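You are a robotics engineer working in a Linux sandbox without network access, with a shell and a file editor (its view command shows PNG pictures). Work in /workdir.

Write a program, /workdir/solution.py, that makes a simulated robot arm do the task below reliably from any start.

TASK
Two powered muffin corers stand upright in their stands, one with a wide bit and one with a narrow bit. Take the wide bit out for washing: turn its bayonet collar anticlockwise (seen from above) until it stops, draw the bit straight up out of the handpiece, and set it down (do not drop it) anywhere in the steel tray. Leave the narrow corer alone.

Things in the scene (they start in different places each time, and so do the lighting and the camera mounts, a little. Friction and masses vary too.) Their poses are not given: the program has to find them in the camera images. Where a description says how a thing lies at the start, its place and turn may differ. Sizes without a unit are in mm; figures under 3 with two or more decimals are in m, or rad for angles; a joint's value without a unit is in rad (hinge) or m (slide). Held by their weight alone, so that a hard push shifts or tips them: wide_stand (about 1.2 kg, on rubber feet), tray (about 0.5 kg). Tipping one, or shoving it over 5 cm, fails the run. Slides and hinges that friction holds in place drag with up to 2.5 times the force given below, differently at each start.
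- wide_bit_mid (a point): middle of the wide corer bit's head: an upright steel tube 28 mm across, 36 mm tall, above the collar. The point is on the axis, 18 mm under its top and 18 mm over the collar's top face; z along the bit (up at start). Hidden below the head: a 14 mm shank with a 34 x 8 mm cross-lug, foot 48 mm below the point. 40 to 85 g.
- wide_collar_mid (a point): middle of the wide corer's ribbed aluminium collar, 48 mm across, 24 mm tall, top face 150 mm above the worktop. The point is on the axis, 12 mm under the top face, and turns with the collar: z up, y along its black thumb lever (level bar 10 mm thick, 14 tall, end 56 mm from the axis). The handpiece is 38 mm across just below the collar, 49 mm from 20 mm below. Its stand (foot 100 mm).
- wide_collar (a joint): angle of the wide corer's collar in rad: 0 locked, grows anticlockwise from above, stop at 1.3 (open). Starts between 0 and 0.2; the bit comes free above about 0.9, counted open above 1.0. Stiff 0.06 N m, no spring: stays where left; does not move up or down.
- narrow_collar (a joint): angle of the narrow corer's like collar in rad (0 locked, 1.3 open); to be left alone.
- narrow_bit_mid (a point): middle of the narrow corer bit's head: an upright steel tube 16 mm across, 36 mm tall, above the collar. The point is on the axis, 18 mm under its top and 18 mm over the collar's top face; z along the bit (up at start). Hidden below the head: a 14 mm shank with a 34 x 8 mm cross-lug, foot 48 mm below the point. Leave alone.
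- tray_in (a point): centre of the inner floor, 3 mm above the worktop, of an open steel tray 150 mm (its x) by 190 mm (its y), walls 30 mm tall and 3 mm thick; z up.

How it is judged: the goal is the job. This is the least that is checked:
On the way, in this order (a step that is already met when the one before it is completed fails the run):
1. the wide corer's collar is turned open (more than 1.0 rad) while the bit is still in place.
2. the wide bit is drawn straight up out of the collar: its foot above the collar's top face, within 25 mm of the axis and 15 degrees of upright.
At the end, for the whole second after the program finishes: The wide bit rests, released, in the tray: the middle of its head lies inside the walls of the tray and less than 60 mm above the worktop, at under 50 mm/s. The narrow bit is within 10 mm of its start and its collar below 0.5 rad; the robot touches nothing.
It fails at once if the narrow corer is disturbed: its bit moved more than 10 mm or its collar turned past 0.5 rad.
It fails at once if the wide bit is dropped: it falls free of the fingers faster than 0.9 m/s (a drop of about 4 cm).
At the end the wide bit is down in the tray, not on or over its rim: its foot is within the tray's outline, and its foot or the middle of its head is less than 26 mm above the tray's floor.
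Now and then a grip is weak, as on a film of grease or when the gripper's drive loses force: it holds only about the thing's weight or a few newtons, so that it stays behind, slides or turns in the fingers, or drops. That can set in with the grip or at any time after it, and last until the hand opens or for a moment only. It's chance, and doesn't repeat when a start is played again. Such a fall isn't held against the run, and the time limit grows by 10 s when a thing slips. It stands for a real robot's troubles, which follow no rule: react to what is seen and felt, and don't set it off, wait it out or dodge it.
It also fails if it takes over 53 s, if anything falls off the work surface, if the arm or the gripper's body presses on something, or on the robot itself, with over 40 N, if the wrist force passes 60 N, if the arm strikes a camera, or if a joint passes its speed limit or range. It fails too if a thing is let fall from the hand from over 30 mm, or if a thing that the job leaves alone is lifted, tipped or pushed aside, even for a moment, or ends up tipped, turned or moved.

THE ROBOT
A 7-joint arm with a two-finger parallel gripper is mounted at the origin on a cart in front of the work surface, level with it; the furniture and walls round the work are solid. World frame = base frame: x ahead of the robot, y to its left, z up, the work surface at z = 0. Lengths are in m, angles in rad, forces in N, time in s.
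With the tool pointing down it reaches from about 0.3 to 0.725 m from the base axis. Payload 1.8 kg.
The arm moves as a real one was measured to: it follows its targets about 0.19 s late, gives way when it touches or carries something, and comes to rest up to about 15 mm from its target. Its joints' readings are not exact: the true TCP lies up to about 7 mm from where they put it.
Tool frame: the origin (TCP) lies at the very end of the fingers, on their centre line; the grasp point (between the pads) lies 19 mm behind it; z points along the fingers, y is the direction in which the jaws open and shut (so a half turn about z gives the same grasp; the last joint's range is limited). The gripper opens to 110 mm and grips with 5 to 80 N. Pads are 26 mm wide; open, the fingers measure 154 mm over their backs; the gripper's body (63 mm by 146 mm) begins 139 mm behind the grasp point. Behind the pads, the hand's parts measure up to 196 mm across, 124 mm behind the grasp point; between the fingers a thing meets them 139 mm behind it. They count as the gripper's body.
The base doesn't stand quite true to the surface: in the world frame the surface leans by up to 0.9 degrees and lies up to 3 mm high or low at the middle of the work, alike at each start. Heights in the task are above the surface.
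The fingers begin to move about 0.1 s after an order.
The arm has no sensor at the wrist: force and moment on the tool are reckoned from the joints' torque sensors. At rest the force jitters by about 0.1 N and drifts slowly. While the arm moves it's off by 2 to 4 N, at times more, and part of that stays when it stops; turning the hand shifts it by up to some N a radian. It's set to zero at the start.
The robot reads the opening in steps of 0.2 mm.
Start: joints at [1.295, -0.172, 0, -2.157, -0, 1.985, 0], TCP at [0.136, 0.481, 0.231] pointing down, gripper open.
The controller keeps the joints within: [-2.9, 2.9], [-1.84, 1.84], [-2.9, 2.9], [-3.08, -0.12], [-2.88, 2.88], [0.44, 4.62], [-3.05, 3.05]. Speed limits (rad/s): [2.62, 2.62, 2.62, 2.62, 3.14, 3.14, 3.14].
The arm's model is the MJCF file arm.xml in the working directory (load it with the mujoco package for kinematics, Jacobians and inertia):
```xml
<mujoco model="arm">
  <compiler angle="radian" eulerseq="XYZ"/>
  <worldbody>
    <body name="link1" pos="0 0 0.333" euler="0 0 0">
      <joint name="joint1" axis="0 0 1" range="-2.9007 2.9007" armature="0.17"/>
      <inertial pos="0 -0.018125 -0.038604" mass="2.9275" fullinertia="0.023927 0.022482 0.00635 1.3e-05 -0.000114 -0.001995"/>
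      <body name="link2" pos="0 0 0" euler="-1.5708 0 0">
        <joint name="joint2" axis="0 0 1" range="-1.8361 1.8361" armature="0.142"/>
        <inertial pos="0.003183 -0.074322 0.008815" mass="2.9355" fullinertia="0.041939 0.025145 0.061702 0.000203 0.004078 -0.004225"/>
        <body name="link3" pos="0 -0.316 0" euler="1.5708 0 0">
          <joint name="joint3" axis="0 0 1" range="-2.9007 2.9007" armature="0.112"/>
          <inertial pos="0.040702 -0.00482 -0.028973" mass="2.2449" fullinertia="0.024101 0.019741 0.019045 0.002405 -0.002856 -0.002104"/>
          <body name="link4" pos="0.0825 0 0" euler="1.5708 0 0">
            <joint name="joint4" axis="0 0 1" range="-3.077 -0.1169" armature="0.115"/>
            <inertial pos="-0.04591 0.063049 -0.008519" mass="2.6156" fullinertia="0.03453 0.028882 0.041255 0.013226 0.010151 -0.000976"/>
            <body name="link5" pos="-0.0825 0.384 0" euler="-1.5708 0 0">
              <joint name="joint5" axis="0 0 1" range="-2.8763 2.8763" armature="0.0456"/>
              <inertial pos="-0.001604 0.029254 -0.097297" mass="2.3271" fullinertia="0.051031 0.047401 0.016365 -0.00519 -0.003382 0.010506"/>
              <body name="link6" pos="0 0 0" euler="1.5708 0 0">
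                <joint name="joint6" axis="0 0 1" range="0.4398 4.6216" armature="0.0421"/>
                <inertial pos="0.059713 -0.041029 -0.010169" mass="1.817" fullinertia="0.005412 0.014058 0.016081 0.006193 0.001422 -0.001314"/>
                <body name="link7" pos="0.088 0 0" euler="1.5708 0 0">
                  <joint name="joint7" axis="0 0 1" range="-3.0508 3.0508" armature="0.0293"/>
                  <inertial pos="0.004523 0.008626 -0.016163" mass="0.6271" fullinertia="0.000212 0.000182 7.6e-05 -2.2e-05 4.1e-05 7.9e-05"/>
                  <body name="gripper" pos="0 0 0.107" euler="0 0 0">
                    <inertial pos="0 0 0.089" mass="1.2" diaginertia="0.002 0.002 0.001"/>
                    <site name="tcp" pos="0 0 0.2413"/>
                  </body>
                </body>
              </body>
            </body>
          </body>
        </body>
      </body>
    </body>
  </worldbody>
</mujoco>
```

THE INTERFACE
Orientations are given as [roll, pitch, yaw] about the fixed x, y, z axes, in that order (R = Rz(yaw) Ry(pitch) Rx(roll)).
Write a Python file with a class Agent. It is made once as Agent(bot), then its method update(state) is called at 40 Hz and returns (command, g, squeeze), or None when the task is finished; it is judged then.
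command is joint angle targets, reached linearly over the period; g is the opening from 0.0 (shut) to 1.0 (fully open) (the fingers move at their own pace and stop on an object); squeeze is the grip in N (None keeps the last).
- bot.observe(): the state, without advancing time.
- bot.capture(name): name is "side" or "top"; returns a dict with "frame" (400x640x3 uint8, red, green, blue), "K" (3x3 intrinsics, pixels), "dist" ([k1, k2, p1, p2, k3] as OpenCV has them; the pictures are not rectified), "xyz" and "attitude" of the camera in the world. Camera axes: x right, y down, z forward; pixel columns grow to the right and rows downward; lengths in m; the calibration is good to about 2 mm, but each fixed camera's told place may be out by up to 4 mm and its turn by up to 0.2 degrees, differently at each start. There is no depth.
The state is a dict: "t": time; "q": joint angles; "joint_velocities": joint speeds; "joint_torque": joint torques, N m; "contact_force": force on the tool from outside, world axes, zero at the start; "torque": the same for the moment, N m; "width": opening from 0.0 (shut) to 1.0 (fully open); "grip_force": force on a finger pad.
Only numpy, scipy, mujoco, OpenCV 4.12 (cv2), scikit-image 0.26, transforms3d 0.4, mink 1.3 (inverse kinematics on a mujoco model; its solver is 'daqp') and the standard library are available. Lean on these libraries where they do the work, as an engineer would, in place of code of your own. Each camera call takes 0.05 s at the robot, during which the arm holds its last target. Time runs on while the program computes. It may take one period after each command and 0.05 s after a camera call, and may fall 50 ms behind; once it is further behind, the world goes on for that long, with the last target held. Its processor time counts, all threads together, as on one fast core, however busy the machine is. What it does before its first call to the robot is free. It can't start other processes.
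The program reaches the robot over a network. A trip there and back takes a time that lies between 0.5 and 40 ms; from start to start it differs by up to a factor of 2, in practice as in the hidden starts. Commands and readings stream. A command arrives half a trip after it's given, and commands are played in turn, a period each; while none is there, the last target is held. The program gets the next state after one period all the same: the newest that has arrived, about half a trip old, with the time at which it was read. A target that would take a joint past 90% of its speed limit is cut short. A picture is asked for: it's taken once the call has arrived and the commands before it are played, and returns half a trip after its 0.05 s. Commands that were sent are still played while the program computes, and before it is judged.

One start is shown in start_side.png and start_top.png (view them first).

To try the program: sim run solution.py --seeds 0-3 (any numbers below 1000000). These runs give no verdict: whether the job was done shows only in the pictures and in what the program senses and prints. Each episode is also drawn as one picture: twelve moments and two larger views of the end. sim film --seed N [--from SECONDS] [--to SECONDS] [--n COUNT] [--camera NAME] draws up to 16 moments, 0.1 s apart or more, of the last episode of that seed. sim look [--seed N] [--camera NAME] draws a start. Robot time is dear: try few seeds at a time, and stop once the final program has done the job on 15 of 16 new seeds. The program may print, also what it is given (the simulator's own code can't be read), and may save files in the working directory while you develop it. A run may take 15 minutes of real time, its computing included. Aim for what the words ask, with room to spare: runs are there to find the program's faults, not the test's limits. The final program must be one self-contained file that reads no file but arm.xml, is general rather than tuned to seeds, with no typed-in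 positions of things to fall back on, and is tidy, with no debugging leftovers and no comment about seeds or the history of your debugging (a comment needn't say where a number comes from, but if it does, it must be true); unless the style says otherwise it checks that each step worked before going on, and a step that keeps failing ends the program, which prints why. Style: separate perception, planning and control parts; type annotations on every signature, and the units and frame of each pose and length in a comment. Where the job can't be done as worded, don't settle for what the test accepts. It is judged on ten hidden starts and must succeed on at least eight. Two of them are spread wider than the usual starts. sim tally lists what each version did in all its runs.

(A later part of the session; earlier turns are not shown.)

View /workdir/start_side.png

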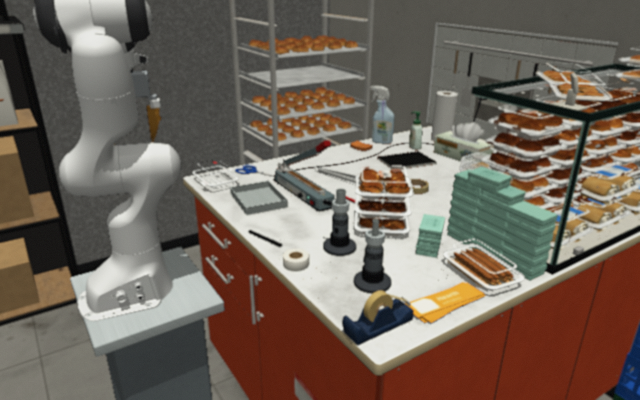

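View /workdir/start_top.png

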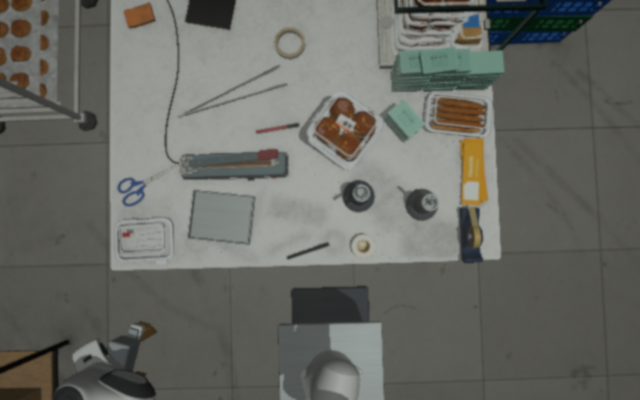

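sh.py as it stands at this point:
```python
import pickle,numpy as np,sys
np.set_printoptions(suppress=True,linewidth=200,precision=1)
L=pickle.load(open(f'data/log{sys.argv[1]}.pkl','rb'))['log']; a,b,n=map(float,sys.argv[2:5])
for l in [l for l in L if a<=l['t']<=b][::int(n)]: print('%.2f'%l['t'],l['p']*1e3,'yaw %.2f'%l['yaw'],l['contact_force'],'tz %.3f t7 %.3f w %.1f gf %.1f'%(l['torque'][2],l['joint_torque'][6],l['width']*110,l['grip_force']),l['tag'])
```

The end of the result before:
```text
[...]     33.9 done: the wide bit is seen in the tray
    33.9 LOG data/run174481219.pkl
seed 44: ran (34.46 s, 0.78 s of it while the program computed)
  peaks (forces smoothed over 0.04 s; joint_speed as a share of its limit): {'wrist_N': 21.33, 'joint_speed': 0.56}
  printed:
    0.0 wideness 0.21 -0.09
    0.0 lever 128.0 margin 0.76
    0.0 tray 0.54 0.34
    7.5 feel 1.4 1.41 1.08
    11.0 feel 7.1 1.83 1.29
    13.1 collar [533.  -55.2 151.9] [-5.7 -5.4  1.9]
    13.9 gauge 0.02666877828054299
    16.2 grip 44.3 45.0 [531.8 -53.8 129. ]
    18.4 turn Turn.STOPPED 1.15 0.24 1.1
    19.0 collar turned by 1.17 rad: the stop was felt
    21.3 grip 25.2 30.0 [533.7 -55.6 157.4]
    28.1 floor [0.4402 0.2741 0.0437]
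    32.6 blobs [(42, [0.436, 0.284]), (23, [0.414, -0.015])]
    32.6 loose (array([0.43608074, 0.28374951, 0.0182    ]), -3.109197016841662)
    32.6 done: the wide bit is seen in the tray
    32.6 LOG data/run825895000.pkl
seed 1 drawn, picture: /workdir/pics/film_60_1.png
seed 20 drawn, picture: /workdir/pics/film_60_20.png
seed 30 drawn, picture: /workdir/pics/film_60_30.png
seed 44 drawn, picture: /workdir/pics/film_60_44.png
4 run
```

```bash
cd /workdir; python sh.py 1 21.1 22.8 2; echo; python sh.py 1 34.3 36.4 3; echo; python sh.py 20 22.4 24 3; echo; python sh.py 44 20.8 29.2 8; grep -A60 'seed 44: ran' out.txt | grep move
```

View /workdir/pics/film_60_44.png

```text
21.12 [ 495.  -305.2  157.4] yaw -1.32 [-4.  -0.4 -1. ] tz -0.043 t7 -0.063 w 39.7 gf 0.0 draw/grip/close
21.17 [ 495.  -305.2  157.4] yaw -1.32 [-4.  -0.4 -1.1] tz -0.044 t7 -0.071 w 37.6 gf 0.0 draw/grip/close
21.22 [ 495.  -305.2  157.4] yaw -1.32 [-3.9 -0.4 -1. ] tz -0.044 t7 -0.067 w 35.7 gf 0.0 draw/grip/close
21.27 [ 495.  -305.2  157.4] yaw -1.32 [-3.9 -0.4 -1.1] tz -0.049 t7 -0.071 w 33.7 gf 0.0 draw/grip/close
21.32 [ 495.  -305.2  157.4] yaw -1.32 [-4.  -0.4 -1. ] tz -0.038 t7 -0.077 w 31.8 gf 0.0 draw/grip/close
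21.37 [ 495.  -305.2  157.4] yaw -1.32 [-4.4  0.7 -0.5] tz -0.036 t7 -0.074 w 29.7 gf 0.5 draw/grip/close
21.42 [ 495.1 -305.1  157.4] yaw -1.32 [-4.7  1.8  1.6] tz -0.029 t7 -0.016 w 27.8 gf 1.2 draw/grip/close
21.47 [ 495.2 -304.9  157.4] yaw -1.32 [-5.8  1.7  2.9] tz -0.024 t7 -0.057 w 25.9 gf 11.1 draw/grip/rest
21.52 [ 495.3 -304.7  157.4] yaw -1.32 [-6.3  1.5  3.3] tz -0.024 t7 -0.055 w 25.2 gf 30.0 draw/grip/rest
21.57 [ 495.3 -304.7  157.4] yaw -1.32 [-6.2  1.4  3.3] tz -0.024 t7 -0.074 w 25.2 gf 30.0 draw/grip/rest
21.62 [ 495.3 -304.7  157.4] yaw -1.32 [-6.3  1.5  3.4] tz -0.020 t7 -0.063 w 25.2 gf 30.0 draw/grip/rest
21.67 [ 495.3 -304.7  157.4] yaw -1.32 [-6.2  1.4  3.4] tz -0.017 t7 -0.003 w 25.2 gf 30.0 draw/grip/rest
21.72 [ 495.3 -304.7  157.4] yaw -1.32 [-6.3  1.4  3.3] tz -0.008 t7 -0.047 w 25.2 gf 30.0 draw/grip/rest
21.77 [ 495.3 -304.7  157.4] yaw -1.32 [-6.2  1.5  3.4] tz -0.016 t7 -0.056 w 25.2 gf 30.0 draw/move
21.82 [ 495.3 -304.7  157.4] yaw -1.32 [-6.1  1.5  3.4] tz -0.007 t7 -0.066 w 25.2 gf 30.0 draw/move
21.87 [ 495.  -304.6  157.4] yaw -1.32 [-4.4 -0.   0.3] tz -0.024 t7 -0.174 w 25.2 gf 30.0 draw/move
21.92 [ 495.  -304.5  157.5] yaw -1.32 [-4.  -0.3 -0.5] tz -0.033 t7 -0.196 w 25.2 gf 30.0 draw/move
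21.97 [ 495.  -304.5  157.5] yaw -1.32 [-4.2 -0.3 -0.7] tz -0.027 t7 -0.177 w 25.2 gf 30.0 draw/move
22.02 [ 495.  -304.6  157.5] yaw -1.32 [-4.1 -0.3 -1.4] tz -0.036 t7 -0.203 w 25.2 gf 30.0 draw/move
22.07 [ 495.  -304.5  157.6] yaw -1.32 [-3.6 -0.5 -2.9] tz -0.033 t7 -0.152 w 25.2 gf 30.0 draw/move
22.12 [ 494.9 -304.5  157.6] yaw -1.32 [-3.3 -0.9 -4.4] tz -0.037 t7 -0.185 w 25.2 gf 30.0 draw/move
22.17 [ 494.9 -304.5  157.7] yaw -1.32 [-2.9 -1.2 -5.9] tz -0.036 t7 -0.189 w 25.2 gf 30.0 draw/move
22.22 [ 494.8 -304.4  157.8] yaw -1.32 [-2.8 -1.4 -6.9] tz -0.049 t7 -0.184 w 25.2 gf 30.0 draw/move
22.27 [ 494.7 -304.4  157.6] yaw -1.32 [-2.1 -2.  -2.7] tz -0.050 t7 -0.223 w 25.2 gf 30.0 draw/move
22.32 [ 494.7 -304.4  157.6] yaw -1.32 [-2.5 -1.8 -1.8] tz -0.050 t7 -0.160 w 25.2 gf 30.0 draw/move
22.37 [ 494.7 -304.4  157.6] yaw -1.32 [-2.5 -1.7 -1.8] tz -0.049 t7 -0.112 w 25.2 gf 30.0 draw/move
22.42 [ 494.7 -304.4  157.6] yaw -1.32 [-2.6 -1.6 -1.6] tz -0.054 t7 -0.124 w 25.2 gf 30.0 draw/move
22.47 [ 494.8 -304.4  157.6] yaw -1.32 [-3.1 -1.2 -0.9] tz -0.042 t7 -0.066 w 25.2 gf 30.0 draw/unlock/open
22.52 [ 494.8 -304.5  157.6] yaw -1.32 [-3.3 -1.  -0.6] tz -0.054 t7 -0.064 w 25.2 gf 30.0 draw/unlock/open
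22.57 [ 494.8 -304.5  157.5] yaw -1.32 [-4.1 -0.3  1.1] tz -0.030 t7 -0.060 w 26.9 gf 2.9 draw/unlock/open
22.62 [ 494.8 -304.5  157.5] yaw -1.32 [-4.7 -0.  -0.6] tz -0.034 t7 -0.051 w 39.3 gf 0.0 draw/unlock/open
22.67 [ 494.8 -304.4  157.5] yaw -1.32 [-4.3 -0.2  0. ] tz -0.038 t7 -0.081 w 55.4 gf 0.0 draw/unlock/open
22.72 [ 494.8 -304.4  157.5] yaw -1.32 [-4.2 -0.2 -0.5] tz -0.025 t7 -0.066 w 62.2 gf 0.0 draw/unlock/open
22.77 [ 494.8 -304.4  157.5] yaw -1.32 [-3.9 -0.2 -0. ] tz -0.032 t7 -0.054 w 64.7 gf 0.0 draw/unlock/lower/move

34.32 [ 495.  -305.2  157.3] yaw -1.28 [-4.4 -0.4 -0.2] tz -0.029 t7 -0.065 w 33.7 gf 0.0 draw/grip/close
34.39 [ 495.  -305.2  157.3] yaw -1.28 [-4.4 -0.4 -0.2] tz -0.033 t7 -0.075 w 30.6 gf 0.0 draw/grip/close
34.47 [ 495.  -305.2  157.3] yaw -1.28 [-5.1  0.4  0.1] tz -0.032 t7 -0.055 w 27.8 gf 0.6 draw/grip/close
34.54 [ 495.  -305.1  157.3] yaw -1.28 [-5.6  1.6  1.4] tz -0.010 t7 -0.053 w 25.3 gf 30.0 draw/grip/rest
34.62 [ 495.1 -304.9  157.3] yaw -1.28 [-5.7  0.9  1.5] tz -0.026 t7 -0.053 w 25.3 gf 30.0 draw/grip/rest
34.69 [ 495.1 -304.9  157.3] yaw -1.28 [-5.   0.7  0.3] tz -0.018 t7 -0.069 w 25.0 gf 21.4 draw/grip/rest
34.77 [ 495.1 -304.9  157.3] yaw -1.28 [-5.   0.6  0. ] tz -0.036 t7 -0.021 w 25.0 gf 20.8 draw/grip/rest
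34.84 [ 495.1 -304.9  157.3] yaw -1.28 [-5.   0.6  0.2] tz -0.029 t7 -0.066 w 25.0 gf 20.7 draw/move
34.92 [ 494.9 -304.8  157.2] yaw -1.28 [-4.4  0.   0.5] tz -0.029 t7 -0.210 w 25.0 gf 20.7 draw/move
34.99 [ 494.9 -304.8  157.2] yaw -1.28 [-4.1 -0.3  0.5] tz -0.049 t7 -0.253 w 25.0 gf 20.7 draw/move
35.07 [ 494.8 -304.7  157.3] yaw -1.28 [-3.9 -0.4 -0.5] tz -0.035 t7 -0.251 w 25.0 gf 20.7 draw/move
35.14 [ 494.7 -304.6  157.5] yaw -1.28 [-4.  -0.5 -1.7] tz -0.012 t7 -0.227 w 25.0 gf 20.7 draw/move
35.22 [ 494.5 -304.6  158.2] yaw -1.28 [-4.1 -0.9 -1.9] tz -0.025 t7 -0.220 w 25.0 gf 20.7 draw/move
35.29 [ 494.6 -304.6  159.6] yaw -1.28 [-4.1 -0.9 -3.6] tz -0.025 t7 -0.208 w 24.2 gf 30.1 draw/move
35.37 [ 494.6 -304.6  161.3] yaw -1.28 [-4.8 -0.8 -2.5] tz -0.036 t7 -0.164 w 24.2 gf 30.0 draw/move
35.44 [ 494.6 -304.6  164.4] yaw -1.28 [-4.9 -0.8 -1.1] tz -0.057 t7 -0.144 w 24.2 gf 30.0 draw/move
35.52 [ 494.9 -304.7  168.8] yaw -1.28 [-4.1 -0.3 -1.1] tz -0.007 t7 -0.185 w 24.2 gf 30.0 draw/move
35.59 [ 495.1 -304.9  173.7] yaw -1.28 [-4.6 -0.5 -1.4] tz -0.048 t7 -0.180 w 24.2 gf 30.0 draw/move
35.67 [ 495.2 -304.9  178.3] yaw -1.28 [-3.9  0.4 -0.8] tz 0.035 t7 -0.104 w 24.2 gf 30.0 draw/move
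35.74 [ 495.2 -304.9  182.5] yaw -1.28 [-4.7  0.1 -0.4] tz 0.010 t7 -0.086 w 24.2 gf 30.0 draw/move
35.82 [ 495.1 -304.8  186.3] yaw -1.28 [-4.5  0.5 -0.2] tz 0.043 t7 -0.090 w 24.2 gf 30.0 draw/move
35.89 [ 494.9 -304.7  189.7] yaw -1.28 [-4.5 -0.1 -0.5] tz 0.002 t7 -0.105 w 24.2 gf 30.0 draw/move
35.97 [ 494.9 -304.7  192.7] yaw -1.28 [-4.2  0.4  0.1] tz 0.039 t7 -0.060 w 24.2 gf 30.0 draw/move
36.04 [ 495.  -304.7  195.1] yaw -1.28 [-4.4  0.   0.7] tz -0.007 t7 -0.058 w 24.2 gf 30.0 draw/move
36.12 [ 495.1 -304.8  196.7] yaw -1.28 [-4.5  0.1 -0.3] tz 0.010 t7 -0.048 w 24.2 gf 30.0 draw/move
36.19 [ 495.1 -304.8  197.4] yaw -1.28 [-4.6  0.2 -0.5] tz 0.028 t7 -0.076 w 24.2 gf 30.0 draw/move
36.27 [ 494.8 -304.6  198.5] yaw -1.28 [-4.8  0.3 -0.9] tz 0.034 t7 -0.114 w 24.2 gf 30.0 draw/move
36.34 [ 494.4 -304.4  201.5] yaw -1.28 [-4.4 -0.2 -1.9] tz -0.013 t7 -0.072 w 24.2 gf 30.0 draw/move

22.42 [ 487.4 -327.5  157.3] yaw -1.86 [ 4.6 -2.9 -0.2] tz 0.595 t7 0.521 w 28.4 gf 0.0 draw/grip/close
22.49 [ 487.3 -327.6  157.3] yaw -1.86 [ 4.7 -2.4 -0.1] tz 0.595 t7 0.567 w 25.5 gf 15.5 draw/grip/rest
22.57 [ 487.4 -327.5  157.3] yaw -1.86 [ 4.7 -2.4  0.1] tz 0.590 t7 0.521 w 25.2 gf 30.0 draw/grip/rest
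22.64 [ 487.4 -327.5  157.3] yaw -1.86 [ 4.7 -2.5  0. ] tz 0.590 t7 0.540 w 25.2 gf 30.0 draw/grip/rest
22.72 [ 487.4 -327.6  157.3] yaw -1.86 [ 4.7 -2.5 -0. ] tz 0.598 t7 0.528 w 25.2 gf 30.0 draw/grip/rest
22.79 [ 487.3 -327.6  157.3] yaw -1.86 [ 4.7 -2.5  0.1] tz 0.595 t7 0.567 w 25.2 gf 30.0 draw/move
22.87 [ 487.3 -327.5  157.3] yaw -1.86 [ 5.  -2.6  0.1] tz 0.596 t7 0.407 w 25.2 gf 30.0 draw/move
22.94 [ 487.3 -327.5  157.3] yaw -1.86 [ 5.2 -2.7  0.2] tz 0.594 t7 0.466 w 25.2 gf 30.0 draw/move
23.02 [ 487.3 -327.5  157.3] yaw -1.86 [ 5.3 -2.8 -0.8] tz 0.606 t7 0.446 w 25.2 gf 30.0 draw/move
23.09 [ 487.3 -327.5  157.4] yaw -1.86 [ 5.8 -3.3 -3. ] tz 0.604 t7 0.487 w 25.2 gf 30.0 draw/move
23.17 [ 487.2 -327.4  157.5] yaw -1.86 [ 6.3 -3.7 -5.1] tz 0.626 t7 0.497 w 25.2 gf 30.0 draw/move
23.24 [ 487.1 -327.3  157.8] yaw -1.86 [ 6.3 -4.2 -5.7] tz 0.631 t7 0.536 w 25.2 gf 30.0 draw/move
23.32 [ 487.  -327.3  158.9] yaw -1.86 [ 5.3 -4.7 -4.7] tz 0.639 t7 0.504 w 25.2 gf 30.0 draw/move
23.39 [ 487.1 -327.5  161.4] yaw -1.86 [ 5.4 -3.9 -1.7] tz 0.683 t7 0.552 w 25.2 gf 30.0 draw/move
23.47 [ 487.2 -327.5  166.1] yaw -1.86 [ 5.8 -3.4 -0.8] tz 0.716 t7 0.600 w 25.2 gf 30.0 draw/move
23.54 [ 487.5 -327.7  171.8] yaw -1.86 [ 6.2 -3.4 -0.1] tz 0.738 t7 0.608 w 25.2 gf 30.0 draw/move
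23.62 [ 487.7 -327.8  177.5] yaw -1.86 [ 5.9 -3.7  0.2] tz 0.744 t7 0.627 w 25.2 gf 30.0 draw/move
23.69 [ 487.7 -327.8  182.5] yaw -1.86 [ 6.3 -3.1 -0.5] tz 0.757 t7 0.630 w 25.2 gf 30.0 draw/move
23.77 [ 487.5 -327.7  186.7] yaw -1.86 [ 6.6 -2.7 -1.2] tz 0.757 t7 0.645 w 25.2 gf 30.0 draw/move
23.84 [ 487.4 -327.6  190.3] yaw -1.86 [ 6.3 -3.5 -1. ] tz 0.761 t7 0.644 w 25.2 gf 30.0 draw/move
23.92 [ 487.3 -327.5  193.2] yaw -1.86 [ 6.  -3.  -0.9] tz 0.725 t7 0.552 w 25.2 gf 30.0 draw/move
23.99 [ 487.3 -327.5  195.6] yaw -1.86 [ 6.  -3.2 -0.8] tz 0.731 t7 0.567 w 25.2 gf 30.0 draw/move

20.80 [533.7 -55.9 157.4] yaw -1.31 [ 1.2 -2.9  0.2] tz -0.102 t7 -0.117 w 33.7 gf 0.0 draw/grip/close
21.00 [533.7 -55.7 157.4] yaw -1.31 [ 0.8 -1.8  2.1] tz -0.095 t7 -0.132 w 25.9 gf 11.0 draw/grip/rest
21.20 [533.7 -55.6 157.4] yaw -1.31 [ 0.8 -2.2  2.6] tz -0.118 t7 -0.164 w 25.2 gf 30.0 draw/grip/rest
21.40 [533.7 -55.6 157.5] yaw -1.31 [ 1.4 -2.3  1.2] tz -0.101 t7 -0.177 w 25.2 gf 30.0 draw/move
21.60 [533.6 -55.6 157.6] yaw -1.31 [ 2.4 -2.8 -2.4] tz -0.106 t7 -0.118 w 25.2 gf 30.0 draw/move
21.80 [533.2 -55.6 159. ] yaw -1.31 [ 2.  -4.2 -3.6] tz -0.107 t7 -0.147 w 25.2 gf 30.0 draw/move
22.00 [533.7 -55.7 168.8] yaw -1.31 [ 1.6 -2.9 -0.6] tz -0.143 t7 -0.137 w 24.2 gf 33.7 draw/move
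22.20 [534.2 -55.7 181.8] yaw -1.31 [ 0.9 -2.7 -0.9] tz -0.060 t7 -0.058 w 23.8 gf 30.0 draw/move
22.40 [533.8 -55.7 191.3] yaw -1.31 [ 0.1 -3.1 -1.5] tz 0.054 t7 0.096 w 23.8 gf 30.0 draw/move
22.60 [533.9 -55.7 197.1] yaw -1.31 [ 0.3 -2.3 -1.3] tz 0.013 t7 0.089 w 23.8 gf 30.0 draw/move
22.80 [533.2 -55.6 200.6] yaw -1.31 [ 0.4 -2.5 -2.5] tz -0.002 t7 0.071 w 23.8 gf 30.0 draw/move
23.00 [533.  -55.6 221.3] yaw -1.31 [ 1.5 -3.  -0.7] tz -0.122 t7 -0.100 w 23.8 gf 30.0 draw/move
23.20 [533.3 -55.6 253.6] yaw -1.31 [ 0.3 -2.8 -0.2] tz 0.026 t7 0.084 w 23.8 gf 30.0 draw/move
23.40 [533.7 -55.6 271.2] yaw -1.31 [ 0.7 -3.7 -0.1] tz -0.022 t7 0.109 w 23.8 gf 30.0 set_down/travel/move
23.60 [533.  -54.5 271. ] yaw -1.31 [ 0.8 -4.3 -0.3] tz -0.034 t7 0.437 w 23.8 gf 30.0 set_down/travel/move
23.80 [530.  -33.7 268.1] yaw -1.35 [ 1.4 -6.5 -0.8] tz -0.064 t7 0.449 w 23.8 gf 30.0 set_down/travel/move
24.00 [517.2  29.2 267.5] yaw -1.43 [ 1.9 -3.9  0. ] tz -0.164 t7 0.247 w 23.8 gf 30.0 set_down/travel/move
24.20 [492.8 113.2 269.2] yaw -1.54 [ 1.7 -2.4 -0.8] tz -0.280 t7 0.119 w 23.8 gf 30.0 set_down/travel/move
24.40 [466.6 191.2 269.6] yaw -1.66 [ 1.2 -2.6  0.4] tz -0.194 t7 0.185 w 23.8 gf 30.0 set_down/travel/move
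24.60 [441.  249.7 268.2] yaw -1.76 [ 0.1 -1.7 -0.7] tz -0.280 t7 -0.049 w 23.8 gf 30.0 set_down/travel/move
24.80 [432.7 274.4 267.3] yaw -1.81 [-0.2 -3.1  0.1] tz -0.256 t7 0.088 w 23.8 gf 30.0 set_down/move
25.00 [435.4 274.5 266.7] yaw -1.82 [ 1.4 -4.4  1. ] tz -0.348 t7 0.066 w 23.8 gf 30.0 set_down/move
25.20 [438.6 274.  265.1] yaw -1.82 [ 1.1 -3.7  1.5] tz -0.315 t7 0.053 w 23.8 gf 30.0 set_down/move
25.40 [441.8 275.9 245.5] yaw -1.82 [ 0.5 -3.7  1.6] tz -0.229 t7 0.168 w 23.8 gf 30.0 set_down/move
25.60 [442.2 276.2 199.3] yaw -1.82 [ 0.5 -3.8  0. ] tz -0.257 t7 0.131 w 23.8 gf 30.0 set_down/move
25.80 [440.5 275.  145.9] yaw -1.82 [ 0.1 -4.7  0. ] tz -0.238 t7 0.072 w 23.8 gf 30.0 set_down/move
26.00 [438.3 273.4 101.7] yaw -1.82 [-0.2 -4.2 -2.1] tz -0.200 t7 0.058 w 23.8 gf 30.0 set_down/move
26.20 [437.4 272.7  79.6] yaw -1.82 [ 0.7 -4.1 -0.8] tz -0.307 t7 -0.001 w 23.8 gf 30.0 set_down/move
26.40 [438.3 273.2  77.4] yaw -1.82 [ 0.9 -4.6  0.3] tz -0.341 t7 -0.084 w 23.8 gf 30.0 set_down/lower/move
26.60 [438.5 273.4  77.5] yaw -1.82 [ 1.  -4.6  0.3] tz -0.359 t7 -0.039 w 23.8 gf 30.0 set_down/lower/move
26.80 [439.  273.6  77.6] yaw -1.82 [ 1.  -4.8  0.1] tz -0.359 t7 -0.035 w 23.8 gf 30.0 set_down/lower/move
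27.00 [440.  274.3  76.2] yaw -1.82 [ 1.  -4.   0.5] tz -0.318 t7 0.011 w 23.8 gf 30.0 set_down/lower/move
27.20 [440.3 274.4  69.7] yaw -1.82 [ 1.9 -4.7 -0.2] tz -0.465 t7 -0.159 w 23.8 gf 30.0 set_down/lower/move
27.40 [439.8 274.   61.9] yaw -1.82 [ 1.4 -4.  -0.9] tz -0.368 t7 -0.042 w 23.8 gf 30.0 set_down/lower/move
27.60 [439.5 273.8  55.3] yaw -1.82 [ 0.9 -4.5 -0.3] tz -0.346 t7 -0.086 w 23.8 gf 30.0 set_down/lower/move
27.80 [439.4 273.7  49.3] yaw -1.82 [ 0.1 -3.8  0.5] tz -0.205 t7 0.113 w 23.8 gf 30.0 set_down/lower/move
28.00 [439.5 273.7  43.5] yaw -1.82 [-1.  -4.5  9.8] tz -0.187 t7 0.094 w 23.8 gf 30.0 set_down/lower/move
28.20 [440.7 274.4  43.8] yaw -1.82 [-0.2 -3.5  4.4] tz -0.208 t7 -0.264 w 23.8 gf 30.0 set_down/rest
28.40 [440.7 274.4  43.8] yaw -1.82 [-0.2 -3.5  4.5] tz -0.213 t7 -0.237 w 23.8 gf 30.0 set_down
28.60 [440.7 274.4  43.8] yaw -1.82 [ 0.1 -3.5  3.2] tz -0.211 t7 -0.202 w 26.3 gf 5.2 set_down
28.80 [440.7 274.4  43.8] yaw -1.82 [ 0.5 -3.7  0.9] tz -0.229 t7 -0.305 w 31.4 gf 0.0 set_down/open
29.00 [440.7 274.4  43.7] yaw -1.82 [ 0.3 -3.6  0.7] tz -0.219 t7 -0.236 w 61.5 gf 0.0 set_down/open
29.20 [440.7 274.4  43.8] yaw -1.82 [ 0.5 -3.4  0.8] tz -0.244 t7 -0.422 w 64.9 gf 0.0 look_again/travel/move
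    3.3 move [539. -50. 270.] err [-5.2 -2.  -3.4] 94 1
    4.2 move [539. -50. 206.] err [-0.5  0.4 -2.1] 28 6
    5.1 move [539. -50. 168.] err [-1.1  0.5  0.7] 33 5
    5.4 move [539. -50. 168.] err [-0.6  0.4 -0.6] 12 0
    9.6 move [539. -50. 168.] err [-0.7  0.3 -0.5] 62 9
    11.8 move [533. -55. 165.] err [ 1.2  1.3 -0.5] 17 6
    13.5 move [533. -55. 157.] err [ 0.   0.8 -3.7] 15 2
    15.2 move [533. -55. 130.] err [-1.7  0.9 -1. ] 27 13
    19.9 move [533. -55. 157.] err [ 0.9 -0.7 -0.5] 27 6
    22.5 move [534. -56. 199.] err [ 0.  -0.  -5.3] 48 0
    23.2 move [534. -56. 270.] err [-0.3  0.  -9.6] 30 1
    24.8 move [440. 276. 270.] err [-7.3 -2.8 -2.6] 61 0
    26.4 move [440. 276.  81.] err [-1.8 -2.8 -3.6] 57 7
    30.2 move [441. 274. 240.] err [-1.2  0.1  2.7] 49 0
    31.9 move [136. 481. 270.] err [-2.7 -4.6 -0.8] 64 0
    32.5 move [136. 481. 232.] err [-0.5 -1.8 -0.5] 21 7
```

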